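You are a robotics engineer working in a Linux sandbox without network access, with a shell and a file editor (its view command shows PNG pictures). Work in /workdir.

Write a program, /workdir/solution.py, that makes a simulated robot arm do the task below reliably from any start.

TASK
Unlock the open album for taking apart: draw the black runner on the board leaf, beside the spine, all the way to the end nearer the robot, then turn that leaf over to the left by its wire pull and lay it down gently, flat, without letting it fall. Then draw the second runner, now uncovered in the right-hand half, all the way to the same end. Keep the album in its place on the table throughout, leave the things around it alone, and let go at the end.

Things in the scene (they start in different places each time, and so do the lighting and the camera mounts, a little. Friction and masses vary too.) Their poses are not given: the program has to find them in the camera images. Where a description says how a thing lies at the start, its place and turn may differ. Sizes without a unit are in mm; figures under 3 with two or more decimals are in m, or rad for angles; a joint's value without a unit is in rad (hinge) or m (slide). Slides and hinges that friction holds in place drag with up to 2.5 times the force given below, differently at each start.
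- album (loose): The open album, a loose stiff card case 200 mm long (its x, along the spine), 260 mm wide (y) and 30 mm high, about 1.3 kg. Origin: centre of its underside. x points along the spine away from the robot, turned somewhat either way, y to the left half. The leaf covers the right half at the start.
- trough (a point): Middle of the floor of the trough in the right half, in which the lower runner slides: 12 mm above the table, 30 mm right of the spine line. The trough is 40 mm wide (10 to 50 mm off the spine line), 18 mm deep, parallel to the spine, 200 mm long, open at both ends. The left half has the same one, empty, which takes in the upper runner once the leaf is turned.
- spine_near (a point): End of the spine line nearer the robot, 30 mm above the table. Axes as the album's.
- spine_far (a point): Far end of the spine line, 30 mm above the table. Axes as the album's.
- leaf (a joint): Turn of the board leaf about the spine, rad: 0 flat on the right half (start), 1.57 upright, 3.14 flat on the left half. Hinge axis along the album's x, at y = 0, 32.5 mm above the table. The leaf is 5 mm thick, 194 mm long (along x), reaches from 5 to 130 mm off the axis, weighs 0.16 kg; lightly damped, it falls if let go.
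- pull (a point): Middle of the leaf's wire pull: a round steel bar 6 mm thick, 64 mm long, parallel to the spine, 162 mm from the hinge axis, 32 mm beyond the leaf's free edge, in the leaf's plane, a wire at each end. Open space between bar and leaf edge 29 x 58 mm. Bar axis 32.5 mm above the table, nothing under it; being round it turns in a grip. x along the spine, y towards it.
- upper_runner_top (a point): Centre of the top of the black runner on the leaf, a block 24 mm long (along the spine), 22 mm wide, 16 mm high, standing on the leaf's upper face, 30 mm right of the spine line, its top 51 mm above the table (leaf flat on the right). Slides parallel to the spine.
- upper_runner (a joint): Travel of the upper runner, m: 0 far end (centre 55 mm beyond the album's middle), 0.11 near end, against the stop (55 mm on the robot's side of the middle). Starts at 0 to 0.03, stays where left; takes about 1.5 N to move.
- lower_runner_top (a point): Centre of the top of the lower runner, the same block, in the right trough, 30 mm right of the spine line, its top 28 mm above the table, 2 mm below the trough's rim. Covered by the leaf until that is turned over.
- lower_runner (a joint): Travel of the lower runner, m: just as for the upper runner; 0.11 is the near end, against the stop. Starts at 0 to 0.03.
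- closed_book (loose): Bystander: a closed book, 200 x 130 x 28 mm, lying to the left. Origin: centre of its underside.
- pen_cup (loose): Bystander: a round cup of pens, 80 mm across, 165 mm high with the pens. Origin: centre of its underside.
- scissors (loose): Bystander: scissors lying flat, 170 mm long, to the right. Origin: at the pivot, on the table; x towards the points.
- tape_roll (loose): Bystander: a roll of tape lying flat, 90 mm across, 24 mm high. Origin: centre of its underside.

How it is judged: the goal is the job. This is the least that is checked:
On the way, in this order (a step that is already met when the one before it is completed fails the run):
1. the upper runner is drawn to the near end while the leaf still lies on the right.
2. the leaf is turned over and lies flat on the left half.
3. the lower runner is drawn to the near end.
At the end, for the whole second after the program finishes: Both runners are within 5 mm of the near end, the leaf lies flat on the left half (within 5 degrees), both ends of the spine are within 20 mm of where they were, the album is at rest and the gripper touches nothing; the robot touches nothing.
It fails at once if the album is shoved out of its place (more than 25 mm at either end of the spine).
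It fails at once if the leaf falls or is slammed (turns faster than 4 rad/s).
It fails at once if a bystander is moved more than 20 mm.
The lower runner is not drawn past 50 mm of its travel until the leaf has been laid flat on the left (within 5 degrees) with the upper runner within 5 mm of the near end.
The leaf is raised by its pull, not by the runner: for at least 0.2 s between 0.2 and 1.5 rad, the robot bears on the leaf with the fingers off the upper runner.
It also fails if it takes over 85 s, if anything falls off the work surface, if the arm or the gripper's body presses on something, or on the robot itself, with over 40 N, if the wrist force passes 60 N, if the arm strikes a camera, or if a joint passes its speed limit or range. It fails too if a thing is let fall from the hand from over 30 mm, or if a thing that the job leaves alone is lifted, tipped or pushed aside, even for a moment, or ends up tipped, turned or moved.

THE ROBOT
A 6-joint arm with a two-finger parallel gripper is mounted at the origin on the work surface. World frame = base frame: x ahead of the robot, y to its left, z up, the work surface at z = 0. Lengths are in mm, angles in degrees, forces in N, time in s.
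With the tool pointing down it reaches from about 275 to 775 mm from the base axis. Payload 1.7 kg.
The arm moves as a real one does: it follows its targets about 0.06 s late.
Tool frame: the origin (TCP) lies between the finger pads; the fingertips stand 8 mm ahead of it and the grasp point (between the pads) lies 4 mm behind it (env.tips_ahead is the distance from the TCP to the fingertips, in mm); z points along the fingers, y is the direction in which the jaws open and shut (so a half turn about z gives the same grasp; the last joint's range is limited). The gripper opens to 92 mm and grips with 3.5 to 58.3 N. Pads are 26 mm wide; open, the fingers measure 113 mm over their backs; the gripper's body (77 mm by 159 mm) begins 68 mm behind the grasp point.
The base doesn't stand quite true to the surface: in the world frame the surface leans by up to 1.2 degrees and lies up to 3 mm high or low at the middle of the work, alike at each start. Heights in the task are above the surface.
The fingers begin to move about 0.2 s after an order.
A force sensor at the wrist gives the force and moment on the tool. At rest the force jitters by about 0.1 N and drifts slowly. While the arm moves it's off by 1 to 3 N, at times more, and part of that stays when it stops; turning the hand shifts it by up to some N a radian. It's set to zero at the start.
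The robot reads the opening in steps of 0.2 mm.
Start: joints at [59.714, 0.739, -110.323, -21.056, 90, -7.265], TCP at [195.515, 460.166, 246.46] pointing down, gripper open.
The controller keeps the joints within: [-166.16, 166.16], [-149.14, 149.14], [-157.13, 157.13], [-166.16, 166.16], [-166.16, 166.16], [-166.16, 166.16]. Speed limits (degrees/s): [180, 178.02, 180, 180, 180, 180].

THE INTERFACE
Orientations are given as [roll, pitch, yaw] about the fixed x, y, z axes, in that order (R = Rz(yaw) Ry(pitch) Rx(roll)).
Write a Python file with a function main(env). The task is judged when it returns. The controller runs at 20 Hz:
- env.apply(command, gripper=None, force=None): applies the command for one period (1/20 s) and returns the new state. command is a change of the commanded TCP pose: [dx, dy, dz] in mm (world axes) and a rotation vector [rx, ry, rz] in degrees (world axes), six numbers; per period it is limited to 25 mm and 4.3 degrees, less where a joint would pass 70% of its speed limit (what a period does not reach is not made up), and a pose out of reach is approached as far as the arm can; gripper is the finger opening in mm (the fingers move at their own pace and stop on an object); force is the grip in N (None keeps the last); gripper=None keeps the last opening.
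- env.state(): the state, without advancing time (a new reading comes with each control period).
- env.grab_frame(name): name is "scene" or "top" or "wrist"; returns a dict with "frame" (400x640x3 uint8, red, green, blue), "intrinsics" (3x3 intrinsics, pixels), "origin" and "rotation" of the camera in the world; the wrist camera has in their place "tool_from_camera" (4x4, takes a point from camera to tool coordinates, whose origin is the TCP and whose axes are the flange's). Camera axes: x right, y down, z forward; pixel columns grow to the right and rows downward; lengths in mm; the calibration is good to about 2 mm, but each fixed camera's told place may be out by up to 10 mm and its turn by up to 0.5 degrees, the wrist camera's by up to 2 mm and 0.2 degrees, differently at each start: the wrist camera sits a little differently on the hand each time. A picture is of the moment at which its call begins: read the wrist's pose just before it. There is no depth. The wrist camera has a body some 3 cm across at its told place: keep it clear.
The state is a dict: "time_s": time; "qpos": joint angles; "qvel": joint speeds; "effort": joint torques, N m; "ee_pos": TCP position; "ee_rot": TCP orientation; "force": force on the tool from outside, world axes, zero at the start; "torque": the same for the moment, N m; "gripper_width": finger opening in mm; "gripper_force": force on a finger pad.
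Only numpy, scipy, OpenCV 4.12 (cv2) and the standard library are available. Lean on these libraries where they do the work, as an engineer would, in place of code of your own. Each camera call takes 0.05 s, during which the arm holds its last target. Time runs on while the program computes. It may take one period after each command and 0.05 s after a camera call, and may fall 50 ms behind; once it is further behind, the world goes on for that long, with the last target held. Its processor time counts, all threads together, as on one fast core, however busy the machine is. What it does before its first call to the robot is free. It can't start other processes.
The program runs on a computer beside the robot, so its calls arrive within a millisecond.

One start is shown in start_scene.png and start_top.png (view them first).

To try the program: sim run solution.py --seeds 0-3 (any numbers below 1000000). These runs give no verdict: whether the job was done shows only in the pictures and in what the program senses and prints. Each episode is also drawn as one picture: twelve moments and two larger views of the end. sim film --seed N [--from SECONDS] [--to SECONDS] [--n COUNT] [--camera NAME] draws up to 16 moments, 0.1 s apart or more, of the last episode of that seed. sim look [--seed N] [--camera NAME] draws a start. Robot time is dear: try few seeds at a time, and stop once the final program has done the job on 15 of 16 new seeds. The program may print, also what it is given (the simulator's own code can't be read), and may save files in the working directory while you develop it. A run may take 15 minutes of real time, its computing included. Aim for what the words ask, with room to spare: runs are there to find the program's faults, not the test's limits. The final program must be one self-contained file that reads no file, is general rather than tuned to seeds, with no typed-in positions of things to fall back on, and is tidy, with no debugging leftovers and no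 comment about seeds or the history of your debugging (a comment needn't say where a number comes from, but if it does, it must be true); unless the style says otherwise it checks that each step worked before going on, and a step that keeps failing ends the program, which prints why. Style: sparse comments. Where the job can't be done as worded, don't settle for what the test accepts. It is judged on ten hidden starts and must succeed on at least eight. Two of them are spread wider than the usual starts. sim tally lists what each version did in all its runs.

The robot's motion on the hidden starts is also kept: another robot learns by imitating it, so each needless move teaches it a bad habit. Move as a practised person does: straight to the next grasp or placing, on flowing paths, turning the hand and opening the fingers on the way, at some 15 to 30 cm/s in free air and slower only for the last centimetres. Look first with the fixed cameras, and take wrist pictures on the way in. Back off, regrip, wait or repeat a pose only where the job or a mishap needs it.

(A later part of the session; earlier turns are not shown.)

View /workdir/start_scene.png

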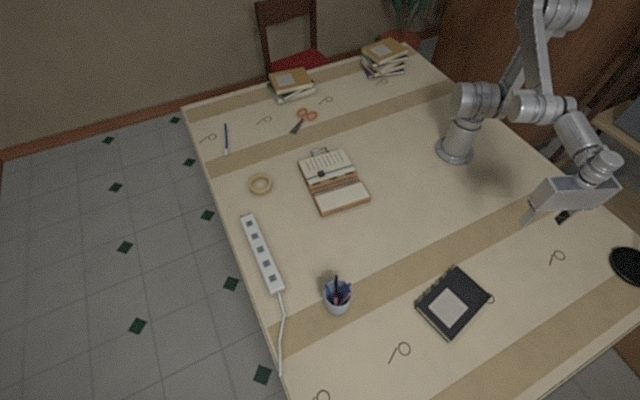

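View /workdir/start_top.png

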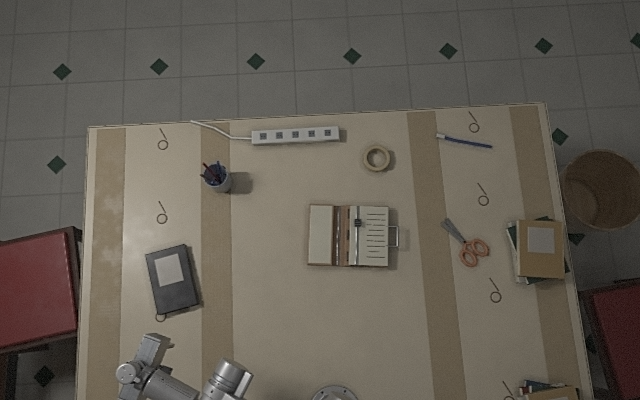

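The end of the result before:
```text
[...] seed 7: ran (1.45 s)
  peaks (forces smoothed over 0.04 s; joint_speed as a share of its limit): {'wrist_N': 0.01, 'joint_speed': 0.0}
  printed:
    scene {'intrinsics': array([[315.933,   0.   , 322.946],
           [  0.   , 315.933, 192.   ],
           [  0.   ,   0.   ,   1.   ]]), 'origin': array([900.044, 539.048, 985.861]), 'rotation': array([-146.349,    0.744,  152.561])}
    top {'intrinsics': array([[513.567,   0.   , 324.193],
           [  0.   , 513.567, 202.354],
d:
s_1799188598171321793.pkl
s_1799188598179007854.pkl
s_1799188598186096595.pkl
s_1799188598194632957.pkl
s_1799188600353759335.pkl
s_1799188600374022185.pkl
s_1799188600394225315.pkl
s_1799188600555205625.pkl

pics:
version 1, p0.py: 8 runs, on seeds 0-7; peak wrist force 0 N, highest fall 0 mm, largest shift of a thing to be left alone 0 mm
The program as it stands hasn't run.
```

```bash
cd /workdir; cat > v0.py <<'E'
import pickle,glob,cv2,numpy as np
from scipy.spatial.transform import Rotation as R
rows=[]
for f in sorted(glob.glob('d/s_*.pkl')):
    d=pickle.load(open(f,'rb'));o=[]
    for n in('top','scene'):
        c=d[n];Rm=R.from_euler('xyz',c['rotation'],degrees=True).as_matrix()
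        X,Y=np.meshgrid(np.arange(750,300,-1.),np.arange(200,-300,-1.),indexing='ij')
        P=(np.stack([X,Y,X*0+32],-1)-c['origin'])@Rm@np.array(c['intrinsics']).T
        uv=(P[...,:2]/P[...,2:]).astype('f4')
        o.append(cv2.remap(c['frame'],uv,None,cv2.INTER_CUBIC))
    rows.append(np.vstack(o))
cv2.imwrite('a.png',np.vstack([np.hstack(rows[:4]),np.hstack(rows[4:])])[...,::-1])
cv2.imwrite('b.png',d['wrist']['frame'][...,::-1])
E
python3 v0.py
```

View /workdir/a.png

View /workdir/b.png

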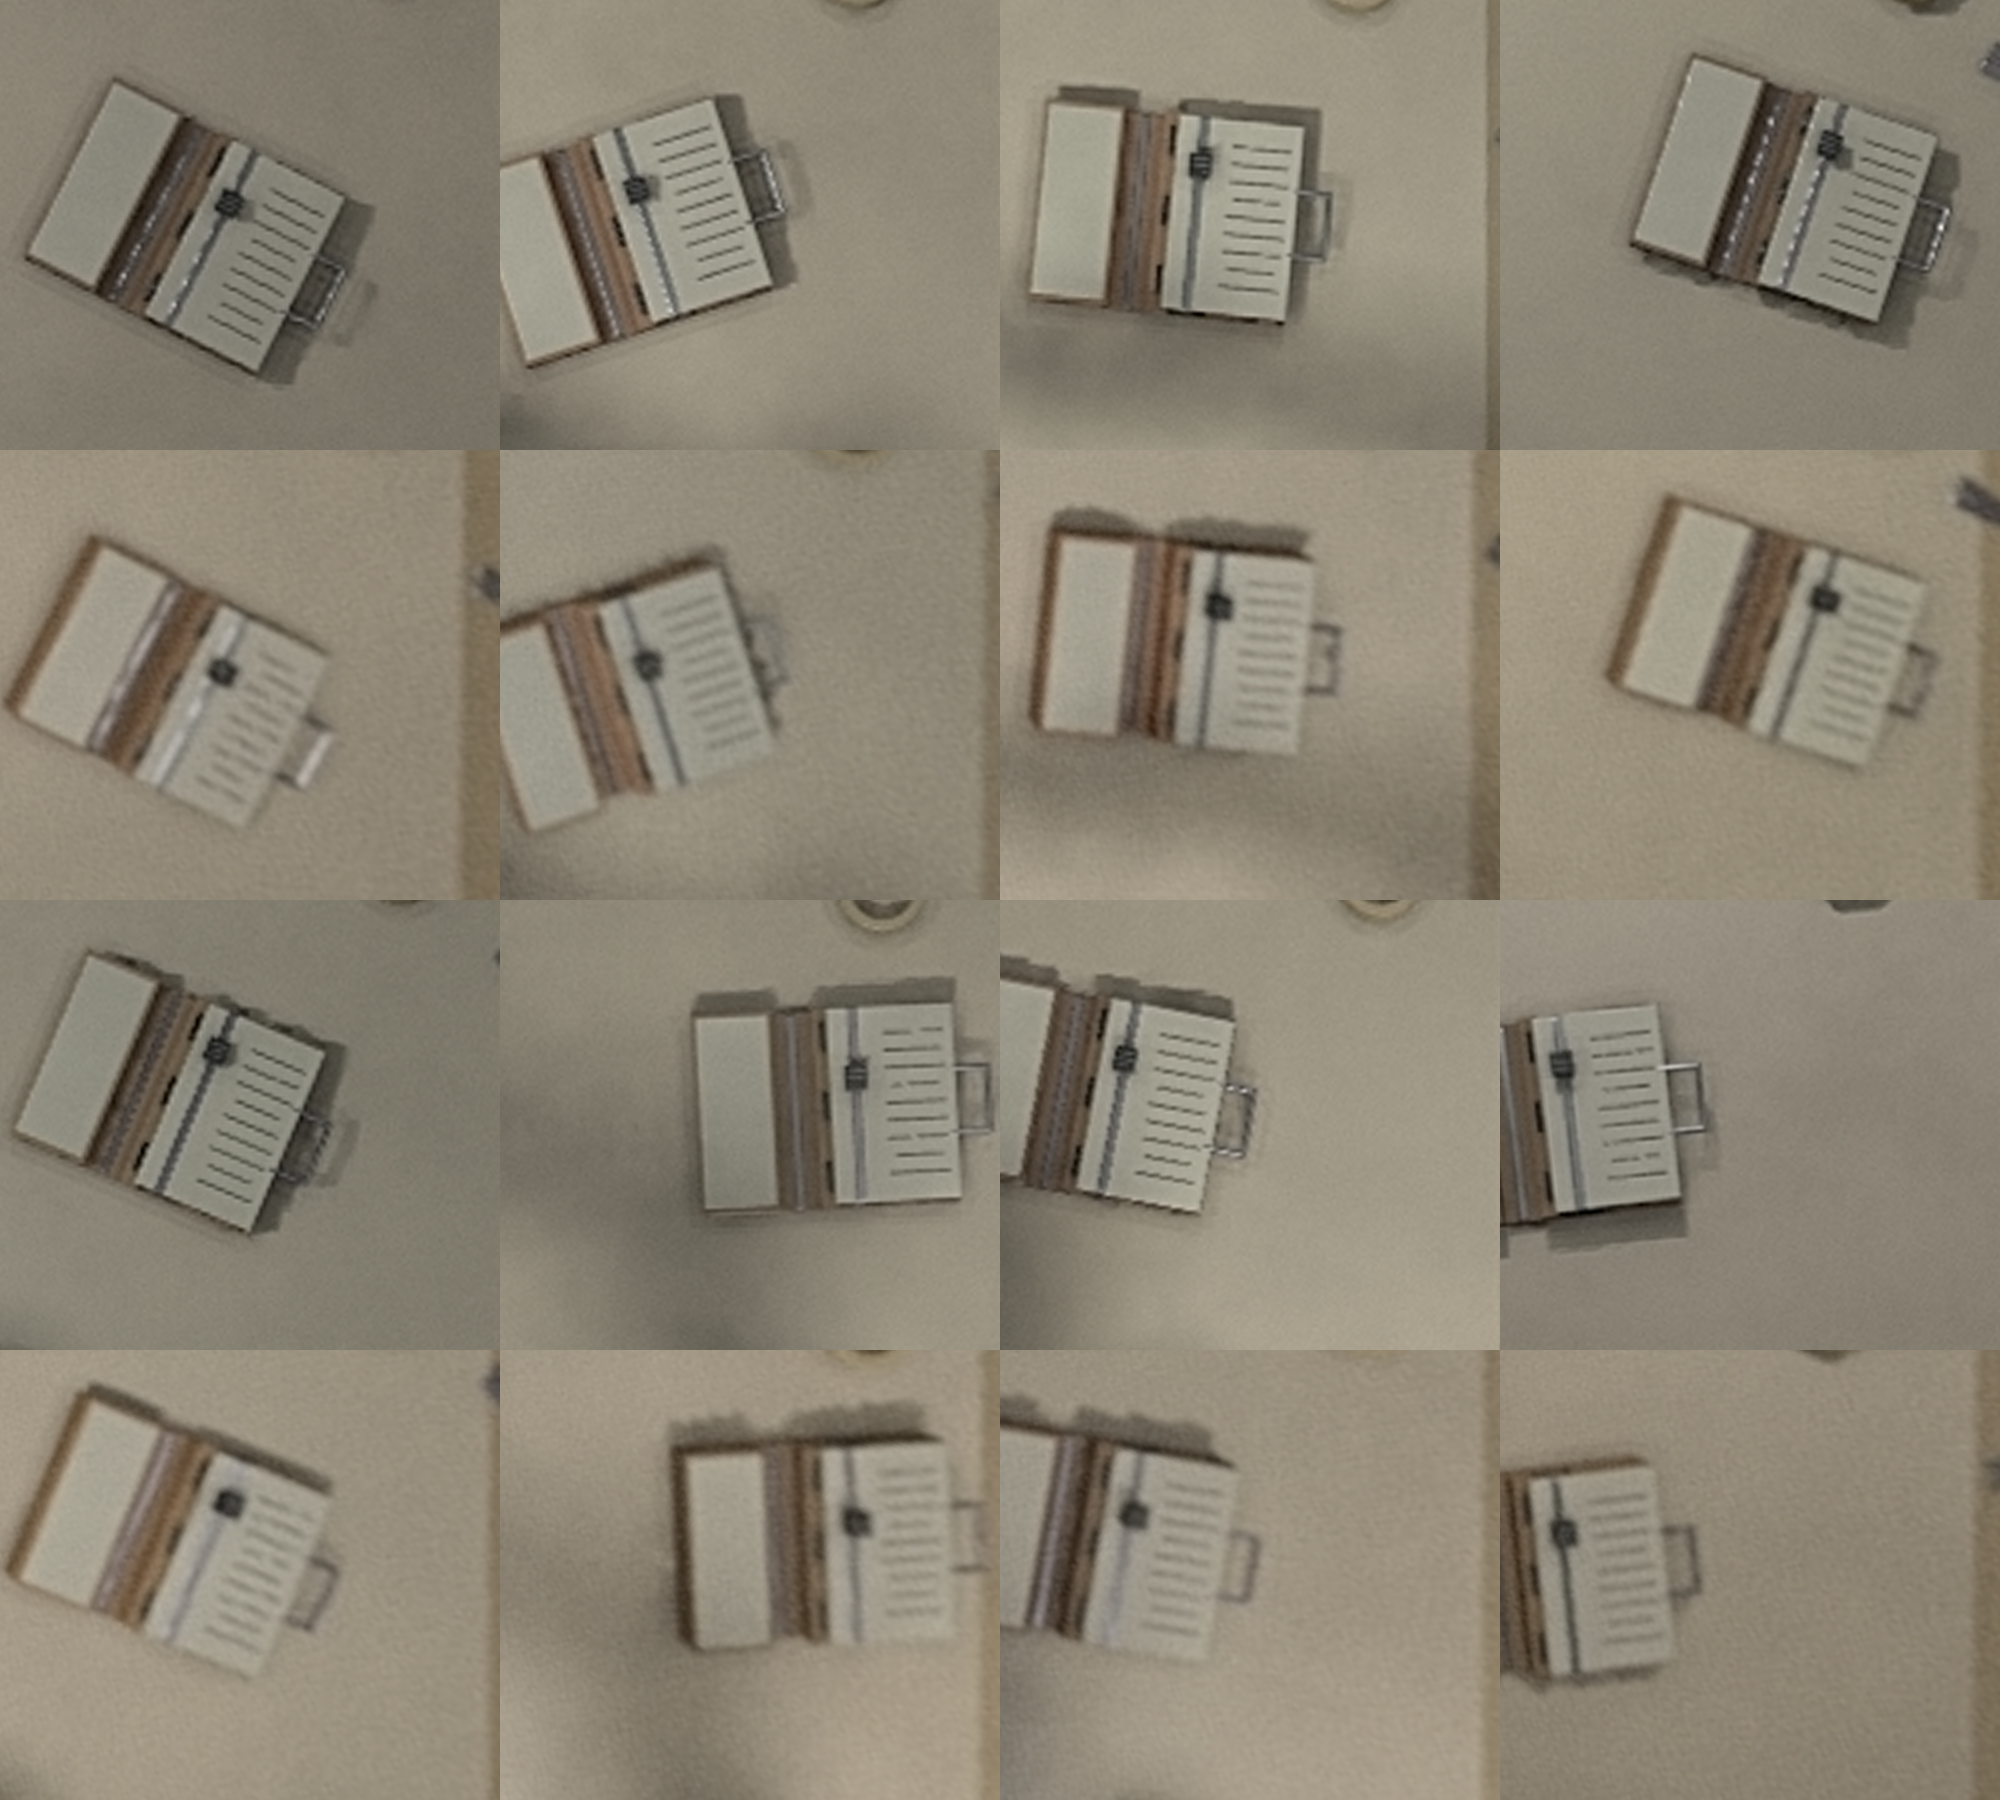

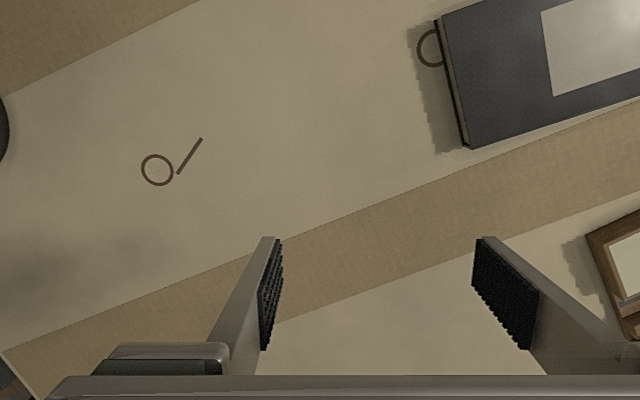

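```bash
cd /workdir; cat > coarse.py <<'E'
import cv2
import numpy as np
from scipy.spatial.transform import Rotation as Rot

cv2.setNumThreads(1)

def pose(rot, pos):
    T = np.eye(4)
    T[:3, :3], T[:3, 3] = rot.as_matrix(), pos
    return T

def rpy(angles):
    return Rot.from_euler("xyz", angles, degrees=True)

def carry(T, points):
    return np.asarray(points, float) @ T[:3, :3].T + T[:3, 3]

class View:
    def __init__(self, shot, state=None):
        self.image = np.asarray(shot["frame"], np.float32)
        self.K = np.asarray(shot["intrinsics"], float)
        if state is None:
            self.T = pose(rpy(shot["rotation"]), shot["origin"])
        else:
            self.T = pose(rpy(state["ee_rot"]), state["ee_pos"]) @ shot["tool_from_camera"]
        self.inverse = np.linalg.inv(self.T)

    def project(self, points):
        p = carry(self.inverse, points) @ self.K.T
        return p[..., :2] / p[..., 2:]

    def sample(self, points):
        return cv2.remap(self.image, self.project(points).astype(np.float32), None, cv2.INTER_LINEAR, borderMode=cv2.BORDER_REPLICATE)

def grid(xs, ys, z):
    x, y = np.meshgrid(xs, ys, indexing="ij")
    return np.stack([x, y, np.full(x.shape, float(z))], -1)

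def contrast(rgb):
    log = np.log(cv2.GaussianBlur(rgb, (0, 0), 0.8) + 8)
    f = np.dstack([log[..., 1], 3 * (log[..., 0] - log[..., 1])])
    return f - cv2.GaussianBlur(f, (0, 0), 8)

def sketch(yaw, cell):
    span = np.arange(-36, 37) * cell
    p = rpy([0, 0, -yaw]).apply(grid(span, span, 0).reshape(-1, 3))
    img = np.full((len(p), 3), (150, 141, 122), np.float32)
    for x0, x1, y0, y1, colour in [(-101, 101, -131, 131, (105, 80, 60)), (-96, 96, 54, 126, (160, 157, 138)),
                                   (-97, 97, -130, -5, (160, 157, 138)), (-97, 97, -34, -26, (110, 110, 110)),
                                   (-75, 75, -118, -58, (142, 139, 122)), (25, 55, -41, -19, (60, 60, 60))]:
        img[(p[:, 0] > x0) & (p[:, 0] < x1) & (p[:, 1] > y0) & (p[:, 1] < y1)] = colour
    return contrast(img.reshape(len(span), len(span), 3))

SK = {yaw: sketch(yaw, 5.) for yaw in range(-64, 65, 4)}

def find_album(view):
    xs, ys = np.arange(150, 950, 5.), np.arange(-520, 520, 5.)
    plan = contrast(view.sample(grid(xs, ys, 32)))
    hits = []
    for yaw, s in SK.items():
        _, score, _, (j, i) = cv2.minMaxLoc(cv2.matchTemplate(plan, s, cv2.TM_CCOEFF_NORMED))
        hits.append((score, xs[i + 36], ys[j + 36], yaw))
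    return max(hits)
E
cat > v1.py <<'E'
from coarse import *
import glob,pickle,time
o=[]
for f in sorted(glob.glob('d/s_*.pkl')):
    d=pickle.load(open(f,'rb'));t=time.time()
    print(find_album(View(d['top'])),time.time()-t,find_album(View(d['scene'])))
    o.append(d['top']['frame'][90:,70:590])
cv2.imwrite('a.png',np.vstack([np.hstack(o[i:i+2]) for i in (0,2,4,6)])[...,::-1])
E
python3 v1.py | sed 's/np.float64//g'
```

View /workdir/a.png

```text
(0.7417168617248535, (525.0), (15.0), -28) 0.09746694564819336 (0.7541712522506714, (510.0), (25.0), -28)
(0.7373635172843933, (515.0), (80.0), 16) 0.08871221542358398 (0.709467351436615, (505.0), (80.0), 16)
(0.7362711429595947, (540.0), (35.0), -8) 0.08670973777770996 (0.733738899230957, (560.0), (20.0), -8)
(0.6513088345527649, (560.0), (-80.0), -20) 0.08694887161254883 (0.7882766723632812, (565.0), (-75.0), -20)
(0.6982802748680115, (560.0), (30.0), -24) 0.08360767364501953 (0.7167565822601318, (565.0), (25.0), -24)
(0.7255598306655884, (545.0), (-125.0), 4) 0.08262777328491211 (0.6113414764404297, (560.0), (-120.0), 4)
(0.7585038542747498, (560.0), (110.0), -12) 0.07878327369689941 (0.6017497777938843, (560.0), (110.0), -12)
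(0.6222723126411438, (530.0), (160.0), 8) 0.07745766639709473 (0.6490297913551331, (525.0), (165.0), 8)
```

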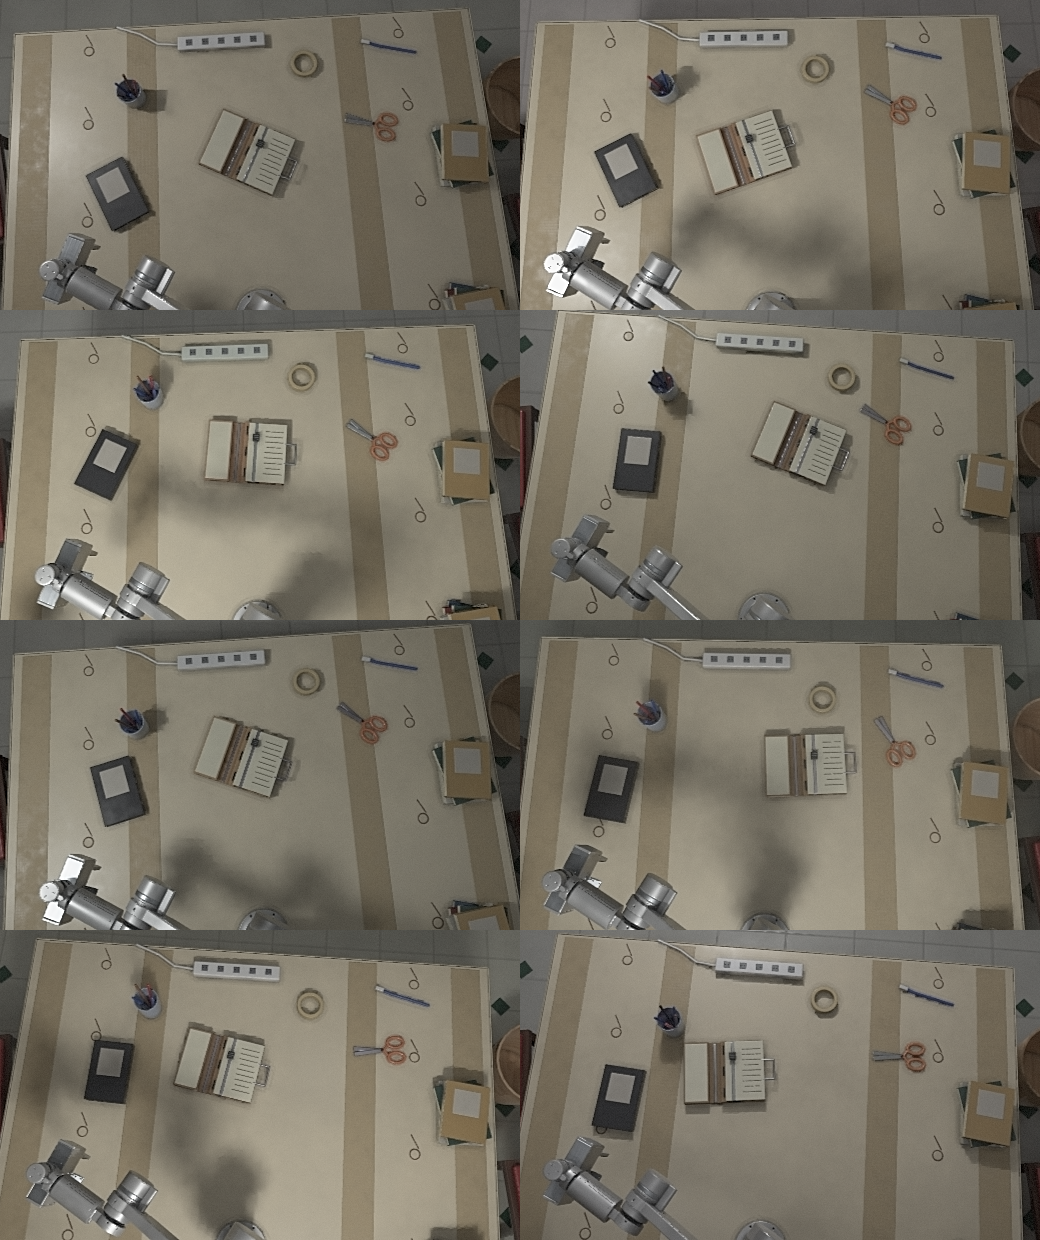

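```bash
cd /workdir; cat coarse.py > p1.py; cat >> p1.py <<'E'
import pickle
def main(env):
    s=env.state(); p=s['ee_pos'].copy(); r=rpy(s['ee_rot'])
    top=env.grab_frame('top')
    sc,x,y,yaw=find_album(View(top))
    A=pose(rpy([0,0,yaw]),[x,y,0]); shots=[]
    def go(q,rr,g):
        nonlocal p,r
        n=int(max(np.linalg.norm(q-p)/9,np.degrees((rr*r.inv()).magnitude())/2.4,10)); rv=(rr*r.inv()).as_rotvec(degrees=True)
        u=np.linspace(0,1,n+1);u=u*u*(3-2*u)
        for du in np.diff(u): env.apply(np.r_[(q-p)*du,rv*du],gripper=g)
        for i in range(6): s=env.apply(np.zeros(6))
        p,r=q,rr
        print((s['ee_pos']-p).round(2),s['force'].round(2),s['qpos'].round(0),s['gripper_width'])
        shots.append((env.grab_frame('wrist'),s))
    for q,dy,g in [((20,80,190),0,92),((60,-30,140),0,92),((80,-30,80),0,0),((0,-140,90),0,30),((0,-40,140),90,92),((20,-60,80),0,92)]:
        go(carry(A,q),rpy([180,0,yaw+dy]),g)
    pickle.dump((A,shots),open('d/w_%d_%d.pkl'%(x,y),'wb'))
E
sim run p1.py --seeds 0-1; cat > v2.py <<'E'
from coarse import *
import glob,pickle
A,sh=pickle.load(open(sorted(glob.glob('d/w_*'))[0],'rb'))
o=[s[0]['frame'] for s in sh]
cv2.imwrite('a.png',np.vstack([np.hstack(o[i:i+2]) for i in (0,2,4)])[...,::-1])
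E
python3 v2.py; ls pics
```

View /workdir/a.png

```text
seed 0: ran (11.5 s)
  peaks (forces smoothed over 0.04 s; joint_speed as a share of its limit): {'wrist_N': 1.28, 'joint_speed': 0.4}
  printed:
    [0.07 0.03 0.34] [ 1.96 -1.36 -0.36] [  11.   11. -110.  -31.   90.   -9.] 91.91000000000001
    [ 0.65 -0.87  0.03] [ 1.99 -1.38 -0.23] [   1.   25. -102.  -37.   90.  -19.] 91.91000000000001
    [-0.3  -0.17 -0.25] [ 1.99 -1.28 -0.19] [   1.   35. -100.  -45.   90.  -19.] 0.546
    [0.43 0.06 1.61] [ 2.18 -1.37 -0.37] [ -12.   28. -109.  -48.   90.  -32.] 30.03
    [ 0.29 -0.22  0.28] [-2.15 -0.08 -0.21] [  -2.   17. -114.  -41.   90. -112.] 91.91000000000001
    [-0.22  1.04  0.79] [ 2.18 -0.99  0.03] [  -3.   28. -112.  -50.   90.  -23.] 91.91000000000001
seed 1: ran (11.95 s)
  peaks (forces smoothed over 0.04 s; joint_speed as a share of its limit): {'wrist_N': 1.25, 'joint_speed': 0.4}
  printed:
    [0.14 0.1  0.43] [-2.73  0.42  0.06] [   5.   19. -100.  -29.   90.   13.] 91.91000000000001
    [-0.41 -1.09 -1.21] [-2.68  0.44 -0.48] [  -6.   26. -100.  -36.   90.    2.] 91.91000000000001
    [ 0.12 -0.36  0.14] [-2.46  0.31  0.05] [ -6.  36. -98. -44.  90.   2.] 0.546
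    [0.68 1.22 1.91] [-2.94  0.44  0.08] [ -18.   24. -117.  -51.   90.  -10.] 30.03
    [ 0.04 -0.44 -0.  ] [0.56 0.55 0.19] [  -7.   17. -113.  -41.   90.  -89.] 91.91000000000001
    [0.25 0.98 1.12] [-2.05  0.42 -0.05] [  -9.   28. -112.  -50.   90.   -1.] 91.91000000000001
seed 0 drawn, picture: /workdir/pics/film_10_0.png
seed 1 drawn, picture: /workdir/pics/film_10_1.png
2 run
film_10_0.png
film_10_1.png
```

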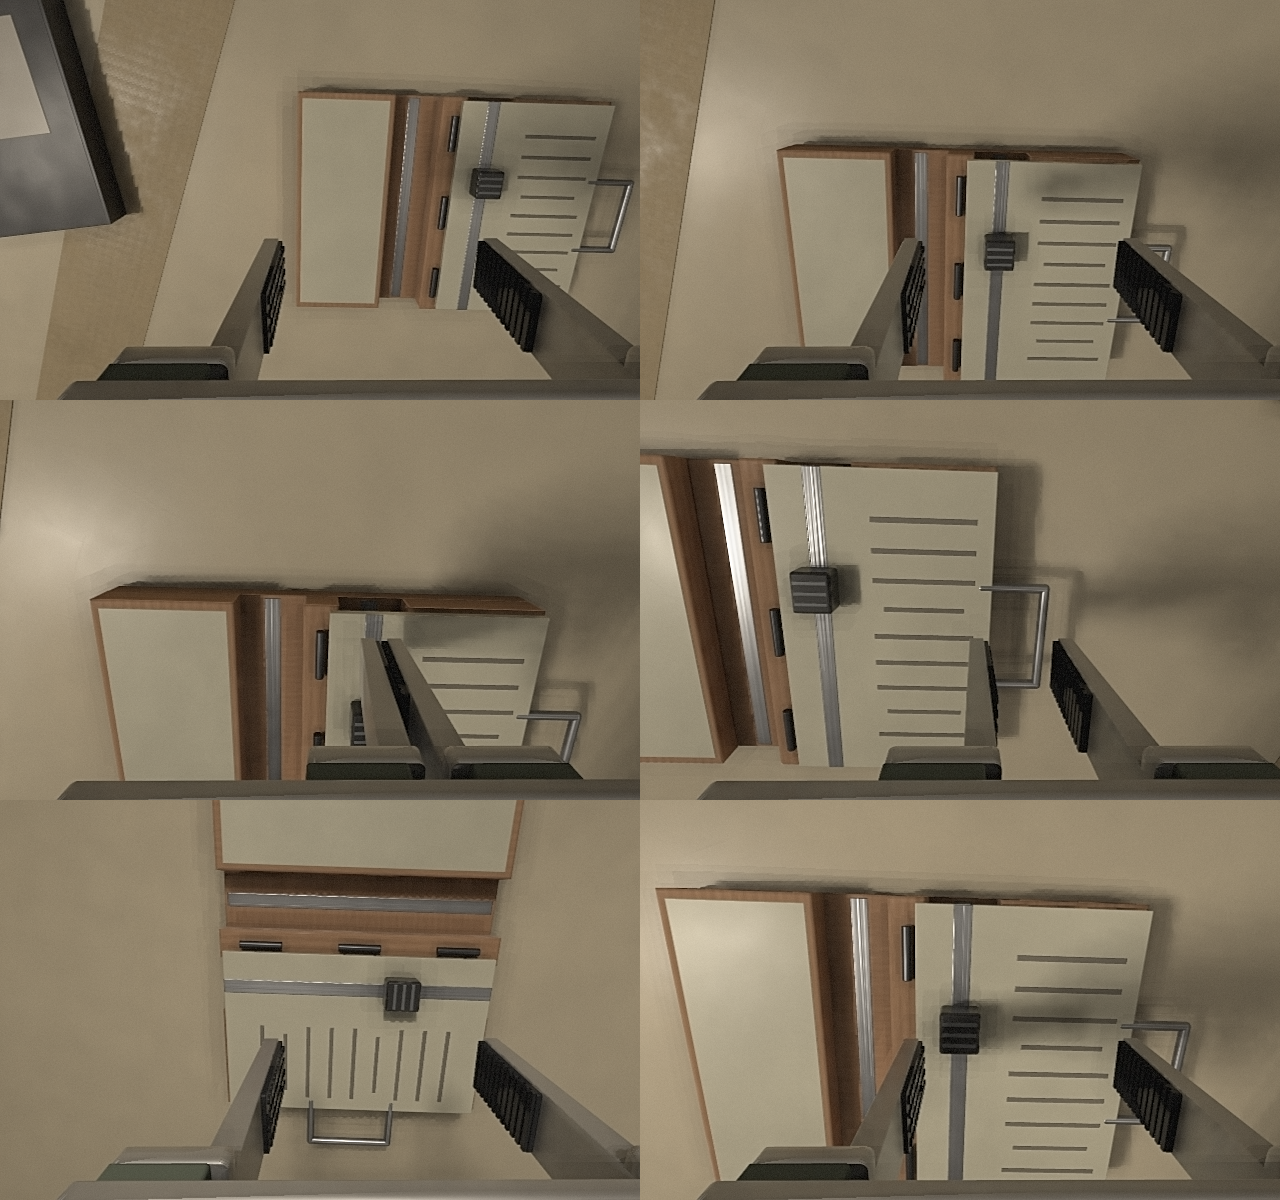

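```bash
cd /workdir; cat > v3.py <<'E'
from coarse import *
import glob,pickle
from scipy.optimize import least_squares
A,sh=pickle.load(open(sorted(glob.glob('d/w_*'))[0],'rb'))
V=[View(*s) for s in sh]
obs=[(0,(97,-5),(463,100.5)),(0,(97,-130),(615,105)),(1,(97,-5),(327,160)),(1,(97,-130),(501,164)),(3,(97,-5),(123,64)),(3,(97,-130),(357.5,72)),
(4,(97,-5),(495.5,159)),(4,(-97,-5),(222.5,151)),(4,(97,-130),(471,313)),(5,(97,-5),(275,103)),(5,(97,-130),(512.5,110)),(2,(97,-5),(329.5,212.5)),(2,(97,-130),(549,218))]
mk=lambda p:A@pose(Rot.from_rotvec(p[3:],degrees=True),p[:3])
r=least_squares(lambda p:np.concatenate([V[i].project(carry(mk(p),[*q,35]))-uv for i,q,uv in obs]),np.zeros(6))
print(r.x,r.fun.round(1)); B=mk(r.x); pickle.dump(B,open('d/B.pkl','wb'))
o=[]
for i,z in((0,30),(4,35),(5,30),(3,35)):
    im=V[i].sample(carry(B,grid(np.arange(110,-110,-1/3),np.arange(140,-180,-1/3),z))).astype('u1')
    for k in range(-170,140,10):
        cv2.line(im,(3*(140-k),0),(3*(140-k),16 if k%50==0 else 7),(255,0,0))
        cv2.line(im,(0,3*(110-k)),(16 if k%50==0 else 7,3*(110-k)),(255,0,0))
    o.append(im)
cv2.imwrite('a.png',np.vstack([np.hstack(o[:2]),np.hstack(o[2:])])[...,::-1])
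from scipy.signal import find_peaks
from scipy.ndimage import gaussian_filter1d as g
def edges(i,xs,ys,z,ax,ch):
    im=np.log(V[i].sample(carry(B,grid(xs,ys,z)))+8).mean(1-ax)@ch; c=(xs,ys)[ax]
    d=g(im,4,order=1)*10; k=find_peaks(abs(d),height=0.035)[0]
    print(i,' '.join('%.1f(%+.2f)'%(c[j],d[j]) for j in k))
for i in(1,3,4,5): edges(i,np.arange(-110,110,.1),np.arange(-95,-75.),35,0,[0,1,0])
for i in(0,1,3,4,5): edges(i,np.arange(63.5,64.6,.5),np.arange(-140,0,.1),35,1,[0,1,0])
for i in(0,1,4,5): edges(i,np.arange(60,85.),np.arange(40,140,.1),30,1,[0,1,0])
for i in(0,4): edges(i,np.arange(-110,110,.1),np.arange(60,80.),30,0,[0,1,0])
for i in(3,4): edges(i,np.arange(-15,15.),np.arange(-175,-145,.1),32.5,1,[0,1,0])
E
python3 v3.py
```

View /workdir/a.png

View /workdir/pics/film_10_0.png

```text
[-1.93735512  1.63599623  0.98135597  0.7974262  -2.33391459 -1.62848306] [ 1.4 -0.5  0.9 -0.7  0.3  0.1  1.4 -0.  -0.3  0.5 -0.6 -0.5 -1.7 -0.2
 -0.6 -1.2 -1.7 -0.6 -0.8 -0.4 -0.3 -0.4  0.  -0.   0.3 -0.9]
1 -98.5(-0.06) -97.0(+0.54) -75.4(-0.28) -72.3(+0.39) -57.5(-0.34) -54.6(+0.40) -39.5(-0.36) -36.6(+0.33) -21.3(-0.37) -18.5(+0.38) -3.6(-0.40) -0.1(+0.43) 14.4(-0.35) 17.6(+0.45) 32.3(-0.39) 35.5(+0.41) 50.2(-0.34) 53.2(+0.36) 67.8(-0.41) 69.7(-0.04) 70.9(+0.42) 72.8(-0.04) 96.7(-0.33) 99.2(-0.04) 100.1(+0.04) 101.2(-0.11) 103.7(-0.09) 105.1(+0.17) 106.7(-0.04) 108.8(+0.28)
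3 -98.8(-0.32) -97.6(+1.07) -95.7(-0.10) -91.6(+0.04) -85.7(+0.05) -83.2(+0.28) -75.5(-0.39) -72.2(+0.39) -57.1(-0.39) -54.0(+0.46) -38.8(-0.37) -35.8(+0.48) -21.0(-0.36) -17.7(+0.46) -3.0(-0.42) 0.3(+0.48) 15.1(-0.41) 18.1(+0.48) 32.9(-0.40) 36.0(+0.43) 50.6(-0.41) 53.8(+0.45) 68.3(-0.41) 71.5(+0.45) 97.1(-0.63) 98.3(+0.08) 99.2(-0.05) 100.3(+0.06) 103.2(+0.24) 108.2(+0.06)
4 -99.0(-0.29) -97.5(+0.40) -75.3(-0.04) -71.5(-0.09) -62.4(-0.14) -59.9(-0.10) -57.0(-0.07) -55.4(-0.12) -54.3(+0.14) -52.8(+0.46) -50.5(+0.39) -35.4(-0.34) -32.5(+0.34) -17.7(-0.30) -14.9(+0.34) -0.0(-0.33) 2.9(+0.37) 17.7(-0.34) 20.3(+0.38) 35.2(-0.32) 38.0(+0.36) 52.7(-0.33) 55.5(+0.36) 70.1(-0.33) 73.1(+0.37) 93.5(+0.04) 95.9(-1.34) 98.2(+0.43) 99.9(-0.20) 101.3(+0.18) 103.4(-0.15) 104.8(+0.16) 107.0(-0.18) 108.3(+0.20)
5 -98.7(-0.04) -93.7(-0.04) -83.8(-0.05) -82.4(+0.56) -76.2(-0.36) -72.9(+0.37) -57.6(-0.37) -54.5(+0.40) -39.6(-0.41) -36.5(+0.44) -21.6(-0.36) -18.2(+0.46) -3.5(-0.41) -0.2(+0.43) 14.6(-0.42) 17.6(+0.44) 20.2(-0.05) 25.7(-0.04) 32.5(-0.40) 35.5(+0.39) 42.5(+0.05) 48.8(+0.05) 50.2(-0.40) 53.3(+0.48) 67.9(-0.41) 70.0(-0.04) 71.1(+0.48) 96.9(-0.76) 98.1(+0.25) 99.8(-0.28) 100.9(+0.07) 103.4(+0.20) 105.8(+0.14) 108.5(+0.07)
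0 -134.5(-0.05) -129.7(+0.17) -35.3(-0.12) -32.1(+0.07) -30.1(+0.04) -28.6(-0.04) -25.6(+0.16) -24.2(-0.11) -6.7(+0.04) -4.2(-0.40) -2.4(-0.88) -1.0(+0.55)
1 -139.2(-0.07) -134.1(-0.05) -132.2(-0.05) -130.3(+0.40) -34.9(-0.37) -33.7(+0.19) -32.5(-0.17) -31.4(+0.15) -30.2(-0.15) -28.9(+0.07) -27.5(-0.08) -25.5(+0.20) -6.3(+0.06) -4.2(-1.25) -2.5(-0.12) -1.3(+0.63)
3 -139.6(-0.04) -137.3(+0.04) -136.2(-0.04) -132.1(-0.09) -130.4(+0.70) -128.7(-0.04) -35.1(-0.16) -34.0(+0.35) -33.1(-0.25) -32.1(+0.55) -30.8(-0.56) -29.7(+0.48) -28.3(-0.28) -27.2(+0.36) -25.1(-0.69) -24.1(+0.23) -4.0(-1.96) -1.7(+0.60)
4 -137.5(-0.07) -134.7(-0.06) -133.0(-0.05) -131.2(+0.34) -36.2(-0.44) -34.6(+0.11) -33.3(-0.09) -32.3(+0.08) -30.9(-0.06) -28.7(-0.07) -25.8(+0.33) -4.7(-1.04) -3.4(+0.07) -1.2(+0.35)
5 -133.4(-0.05) -132.1(-0.04) -130.7(+0.37) -35.2(-0.34) -33.9(+0.14) -32.9(-0.07) -31.4(+0.06) -30.2(-0.07) -27.1(-0.08) -25.9(+0.55) -24.7(-0.24) -6.2(+0.05) -4.6(-2.35) -3.5(+0.69) -2.4(-0.06) -0.7(+0.67)
0 40.5(-0.24) 45.1(-0.06) 48.2(-0.10) 50.1(+0.47) 54.4(+0.22) 126.8(-0.36) 129.3(+0.07) 130.6(+0.06)
1 43.7(-0.08) 47.3(+0.09) 50.2(+0.45) 54.7(+0.26) 127.1(-0.35) 130.8(+0.17)
4 45.4(-0.07) 47.5(-0.11) 49.2(+0.71) 53.6(+0.30)
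5 40.6(-0.04) 42.0(-0.06) 43.1(-0.04) 44.3(+0.12) 46.3(+0.09) 47.8(+0.05) 50.1(+0.40) 54.7(+0.37) 127.2(-0.45) 130.9(+0.32)
0 -103.7(-0.19) -98.2(+0.23) 94.9(-0.25) 99.9(-0.35) 103.6(+0.36)
4 -100.1(-0.18) -98.6(+0.06) -94.9(+0.28) 97.1(-0.26) 100.7(-0.08) 102.0(+0.20) 104.5(+0.04)
3 -172.8(-0.08) -171.5(+0.61) -165.6(-0.54) -164.2(+0.32) -162.6(+0.41) -161.0(-0.68) -159.5(+0.35) -153.6(-0.13) -150.7(-0.07)
4 -172.4(-0.08) -168.5(-0.21) -166.9(+0.31) -165.1(+0.55) -163.0(-0.67) -160.7(+0.38) -156.6(+0.05) -148.5(-0.04)
```

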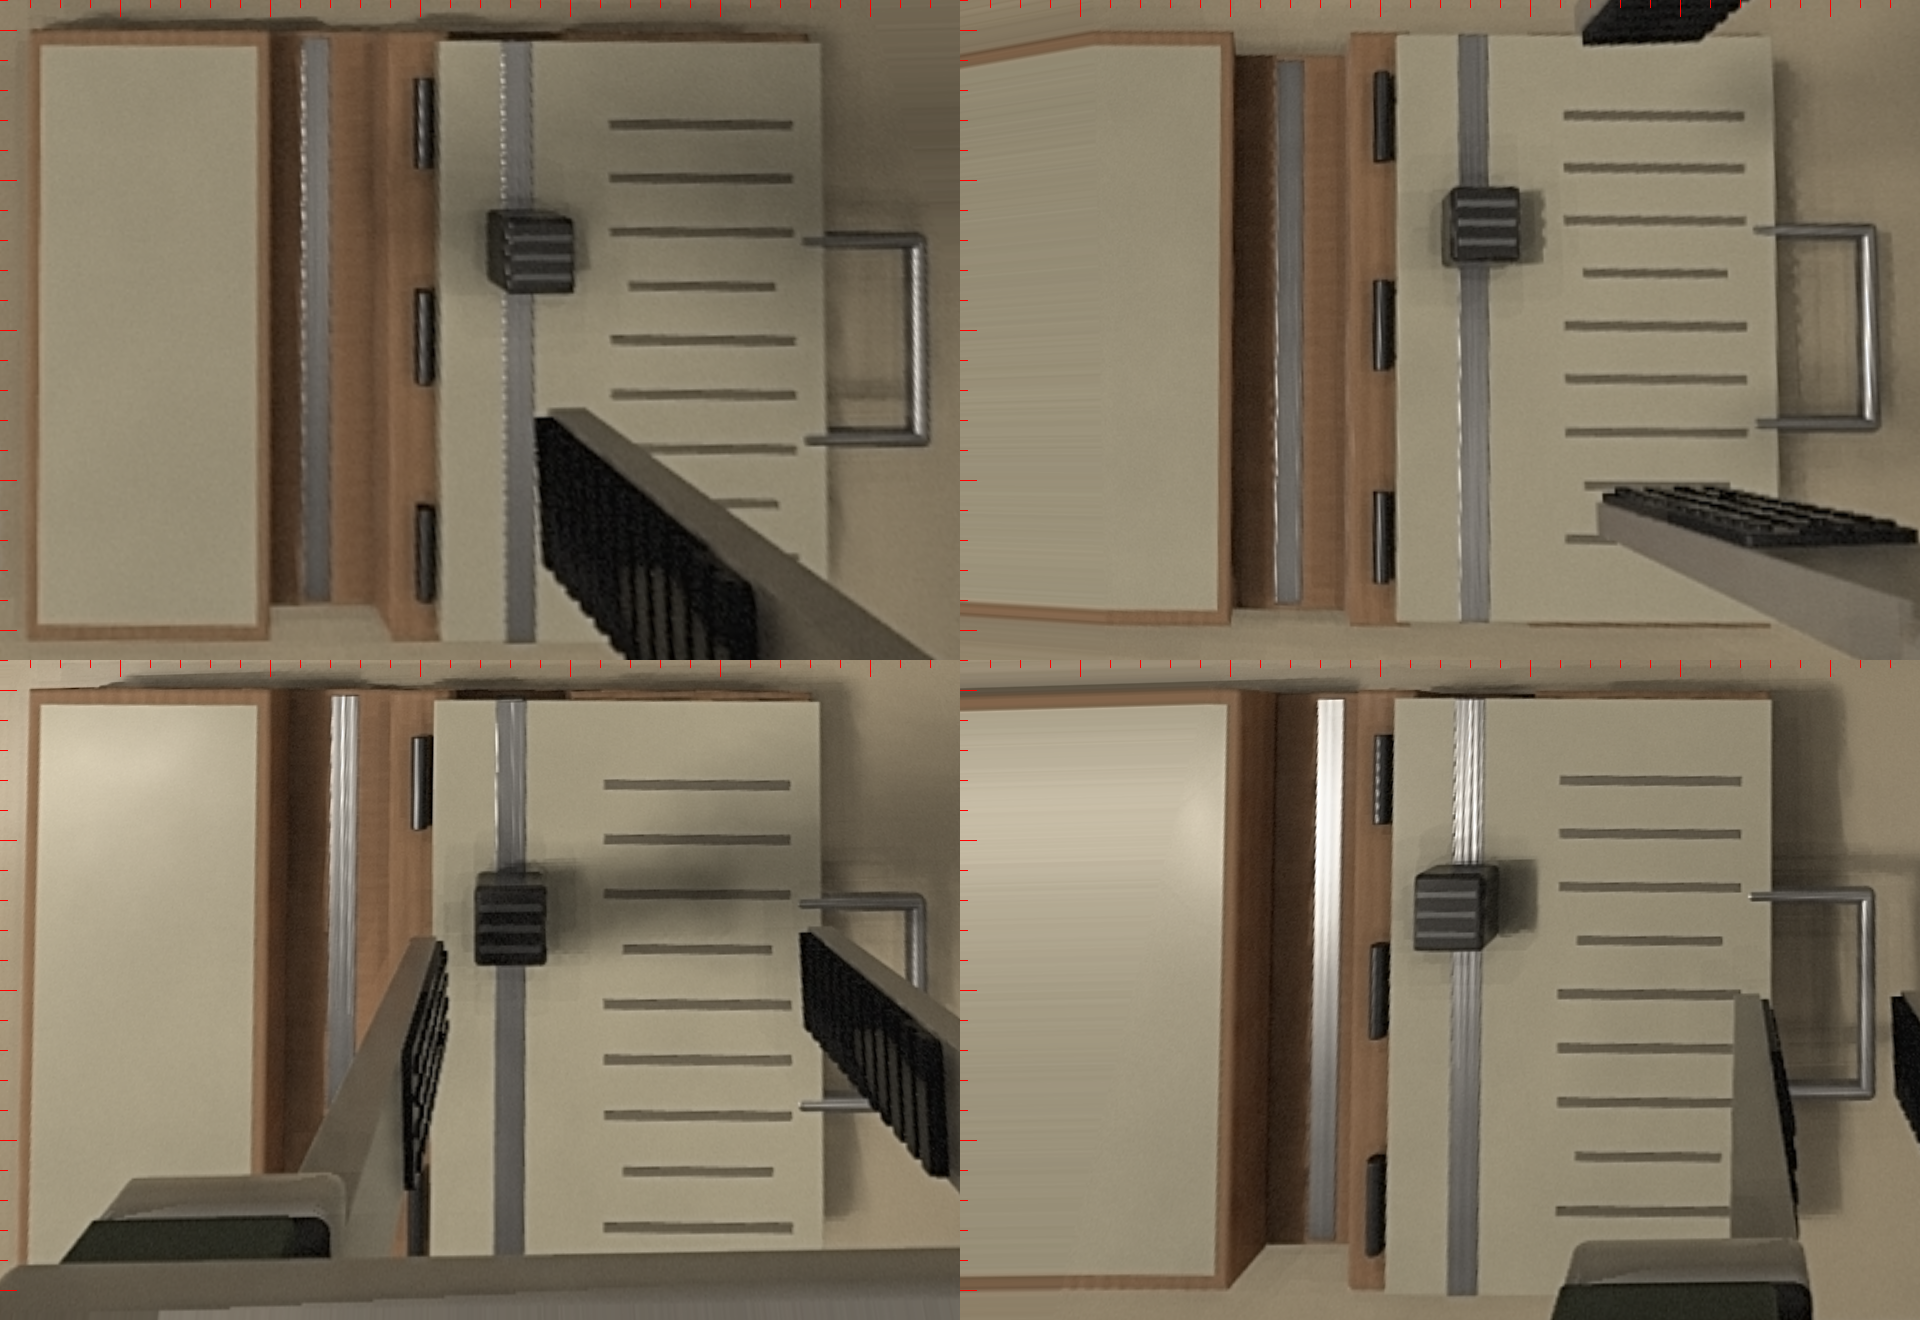

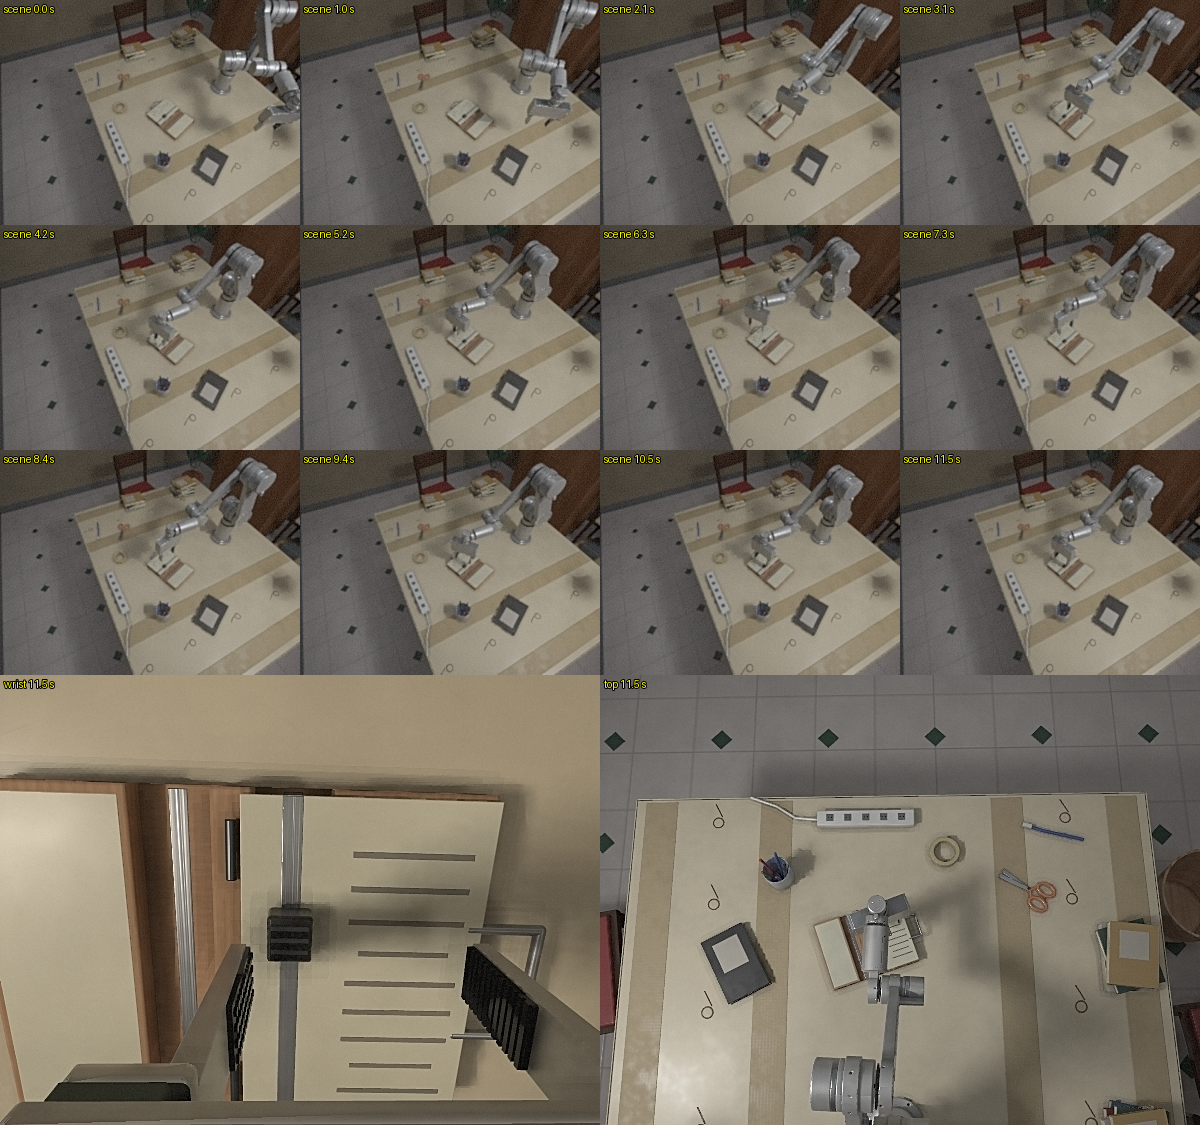

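```bash
cd /workdir; cat > v4.py <<'E'
from coarse import *
import glob,pickle
from scipy.optimize import least_squares
from scipy.ndimage import gaussian_filter1d as g
np.set_printoptions(precision=3,suppress=True,linewidth=150)
def marks(m=np.zeros(8)):
    r=[]
    for x in np.linspace(-88,88,12):
        r+=[(x,54+m[0],30.3,0,1,0),(x,126-m[0],30.3,0,-1,0)]
        if abs(x)>36: r+=[(x,-130,35,0,1,0)]
    for x in(-45,-35,-25,25,35,45,92): r+=[(x,-5,35,0,-1,0)]
    for y in np.linspace(60,120,6): r+=[(96-m[1],y,30.3,-1,0,0),(-96+m[1],y,30.3,1,0,0),(97,-y,35,-1,0,0),(-97,-y,35,1,0,0)]
    for k in range(9):
        x=(4-k)*(18+m[2])+m[3]; h=(24 if k%4==3 else 30)+m[4]
        r+=[(x,y,35.2,1,0,1) for y in(-110,-97,-83,-70)]
        r+=[(x,-90+m[5]+h,35.2,0,1,0),(x,-90+m[5]-h,35.2,0,-1,0)]
    r=np.array(r,float);return r[:,:3],np.c_[r[:,3:5],0*r[:,0]],r[:,5]
def mask(shot,s):
    M=np.zeros((400,640),'u1');M[4:340,4:-4]=1;Ti=np.linalg.inv(shot['tool_from_camera']);h=s['gripper_width']/2
    for sg in(-1,1):
        p=carry(Ti,[(x,sg*y,z) for x in(-16,16) for y in(h-3,h+13) for z in(10,-64)])@shot['intrinsics'].T
        cv2.fillConvexPoly(M,cv2.convexHull((p[:,:2]/p[:,2:]).astype('i4')),0)
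    return M
def meas(v,B,reach):
    P,N,K=marks();t=np.arange(-reach-2,reach+2.01,.25)
    Q=carry(B,P[:,None]+N[:,None]*t[:,None]);L=v.sample(Q)[...,1]
    uv=v.project(Q).astype('f4');ok=cv2.remap(v.M,uv,None,cv2.INTER_NEAREST).all(1)
    resp=np.where(K[:,None]==1,g(L,5,order=2)*8,g(L,3,order=1))[:,8:-8]/L.mean(1)[:,None]*4
    j=resp.argmax(1);ok&=(resp.max(1)>.04)&(j>0)&(j<resp.shape[1]-1)
    return np.where(ok)[0],uv[np.arange(len(j)),j+8][ok]
def res(v,B,idx,uv,m=np.zeros(8),c=np.zeros(6),k=np.zeros(4)):
    P,N,K=marks(m);P,N=P[idx],N[idx]
    T=np.linalg.inv(B)@v.T@d(c)
    r=(uv-v.K[:2,2]-k[2:])/(v.K[0,0]*(1+k[0]));r=r*(1+k[1]*(r**2).sum(1))[:,None]
    r=np.c_[r,np.ones(len(r))]@T[:3,:3].T;q=T[:3,3]+r*((P[:,2]-T[2,3])/r[:,2])[:,None]
    return ((q-P)*N).sum(1)
d=lambda p:pose(Rot.from_rotvec(p[3:],degrees=True),p[:3])
show=lambda B:np.r_[B[:3,3],Rot.from_matrix(B[:3,:3]).as_euler('zyx',degrees=True)]
D=[]
for f in sorted(glob.glob('d/w_*')):
    A,sh=pickle.load(open(f,'rb'));V=[View(*s) for s in sh]
    for v,s in zip(V,sh): v.M=mask(*s)
    B=A
    for reach in(8,6,4,3,3):
        O=[meas(v,B,reach) for v in V]
        r=least_squares(lambda p:np.concatenate([res(v,B@d(p),*o) for v,o in zip(V,O)]+[p[3:5]]),np.zeros(6),loss='cauchy',f_scale=reach/4);B=B@d(r.x)
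    print(f,show(B),np.median(abs(r.fun)));O=[]
    for v in V:
        C=B
        for reach in(3,2,2):
            o=meas(v,C,reach);r=least_squares(lambda p:res(v,C@d(p),*o),np.zeros(6),loss='cauchy',f_scale=.4);C=C@d(r.x)
        print('  ',show(C),len(r.fun),np.median(abs(r.fun)));O.append(o);v.C=C
    D.append((V,O,B))
VV=D[0][0]+D[1][0];OO=D[0][1]+D[1][1]
r=least_squares(lambda p:np.concatenate([res(v,v.C@d(p[12+6*i:18+6*i]),*o,m=p[:8],k=p[8:12]*[0,1,0,0]) for i,(v,o) in enumerate(zip(VV,OO))]+[p*.01]),np.zeros(84),loss='cauchy',f_scale=.3,max_nfev=25,x_scale='jac')
print('free',r.x[:12],np.median(abs(r.fun)))
for i,v in enumerate(VV): print('  ',show(v.C@d(r.x[12+6*i:18+6*i])))
r=least_squares(lambda p:np.concatenate([res(v,B@d(p[12+12*i:18+12*i]),*o,m=p[:8],k=p[8:12],c=p[18+12*i:24+12*i]) for i,(V,O,B) in enumerate(D) for v,o in zip(V,O)]+[p*.01,p[18:21]*.3,p[30:33]*.3]),np.zeros(36),loss='cauchy',f_scale=.3,max_nfev=40,x_scale='jac')
print(r.x.reshape(-1,12),np.median(abs(r.fun)))
for i in(0,1):print(show(D[i][2]@d(r.x[12+12*i:18+12*i])))
E
python3 v4.py
```

```text
d/w_515_80.pkl [511.86   81.071   3.094  18.251  -1.665   1.619] 0.4981225596758563
   [511.08   81.001   2.144  18.346  -1.443   0.954] 90 0.26574730745075215
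   [511.399  81.056   3.33   18.301  -1.103   1.489] 75 0.27836517800611205
   [510.487  80.749   3.433  18.044  -0.836   1.194] 39 0.02216413751835944
   [512.011  82.161   2.623  17.476  -1.375   2.62 ] 76 0.22878581033542034
   [513.469  80.566   2.189  18.04   -0.805   0.344] 77 0.2243153768741415
   [511.264  80.517   3.792  18.343  -0.75    1.269] 77 0.2455173135369222
d/w_540_35.pkl [542.329  39.378   2.285 -11.346  -2.993   1.615] 0.8514325516925929
   [550.806  47.87   18.742 -10.928 -10.899   2.117] 32 0.5171096593399298
   [546.829  46.871  25.454 -13.143  -4.606  13.958] 26 0.2586709018041162
   [555.25   54.159  43.512 -16.866  -5.034  21.492] 14 0.1446207227521299
   [536.677  40.745  12.2    -9.236  -1.747   9.971] 23 0.08716248092738965
   [543.985  38.336  -3.036 -10.633  -6.374   1.893] 30 0.5663002785495266
   [540.902  43.237  19.169 -11.547  -2.887  13.037] 27 0.29310894081892513
free [-0.004  1.106 -0.507  0.058 -0.012 -0.213 -0.     0.     0.    -0.001  0.    -0.   ] 0.07618943237517328
   [511.13   81.43    3.065  18.13   -0.531   1.138]
   [511.637  81.282   3.446  18.159  -0.657   1.089]
   [511.583  81.014   3.475  18.174  -0.64    1.127]
   [512.13   80.916   4.181  18.136  -0.665   1.2  ]
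   [513.314  81.006   3.624  18.176  -0.784   1.107]
   [511.78   80.864   3.725  18.185  -0.643   1.068]
   [552.224  49.388  21.714 -11.049 -10.902   2.694]
   [549.099  45.142  30.254 -12.596  -4.436  13.295]
   [556.549  51.863  43.015 -15.934  -4.548  19.548]
   [533.654  34.691   5.417  -6.615  -0.774   2.59 ]
   [544.77   39.138   0.066  -9.77  -10.068   1.874]
   [541.82   44.777  26.212 -11.427  -1.997  15.635]
[[ 0.057  0.999 -0.485 -0.028  0.    -0.231  0.     0.    -0.002 -0.001 -1.049 -0.403]
 [ 0.849  0.487  0.773 -0.309  1.112  0.127 -2.387 -1.156 -0.152  0.009  0.246 -0.113]
 [-0.889  0.38   1.915 -0.015  2.355 -0.02  -1.005  0.309  0.066 -0.028 -0.143 -0.065]] 0.10403938809793445
[512.491  81.776   3.905  18.365  -0.706   0.976]
[541.434  39.873   4.17  -11.351  -0.682   2.064]
```

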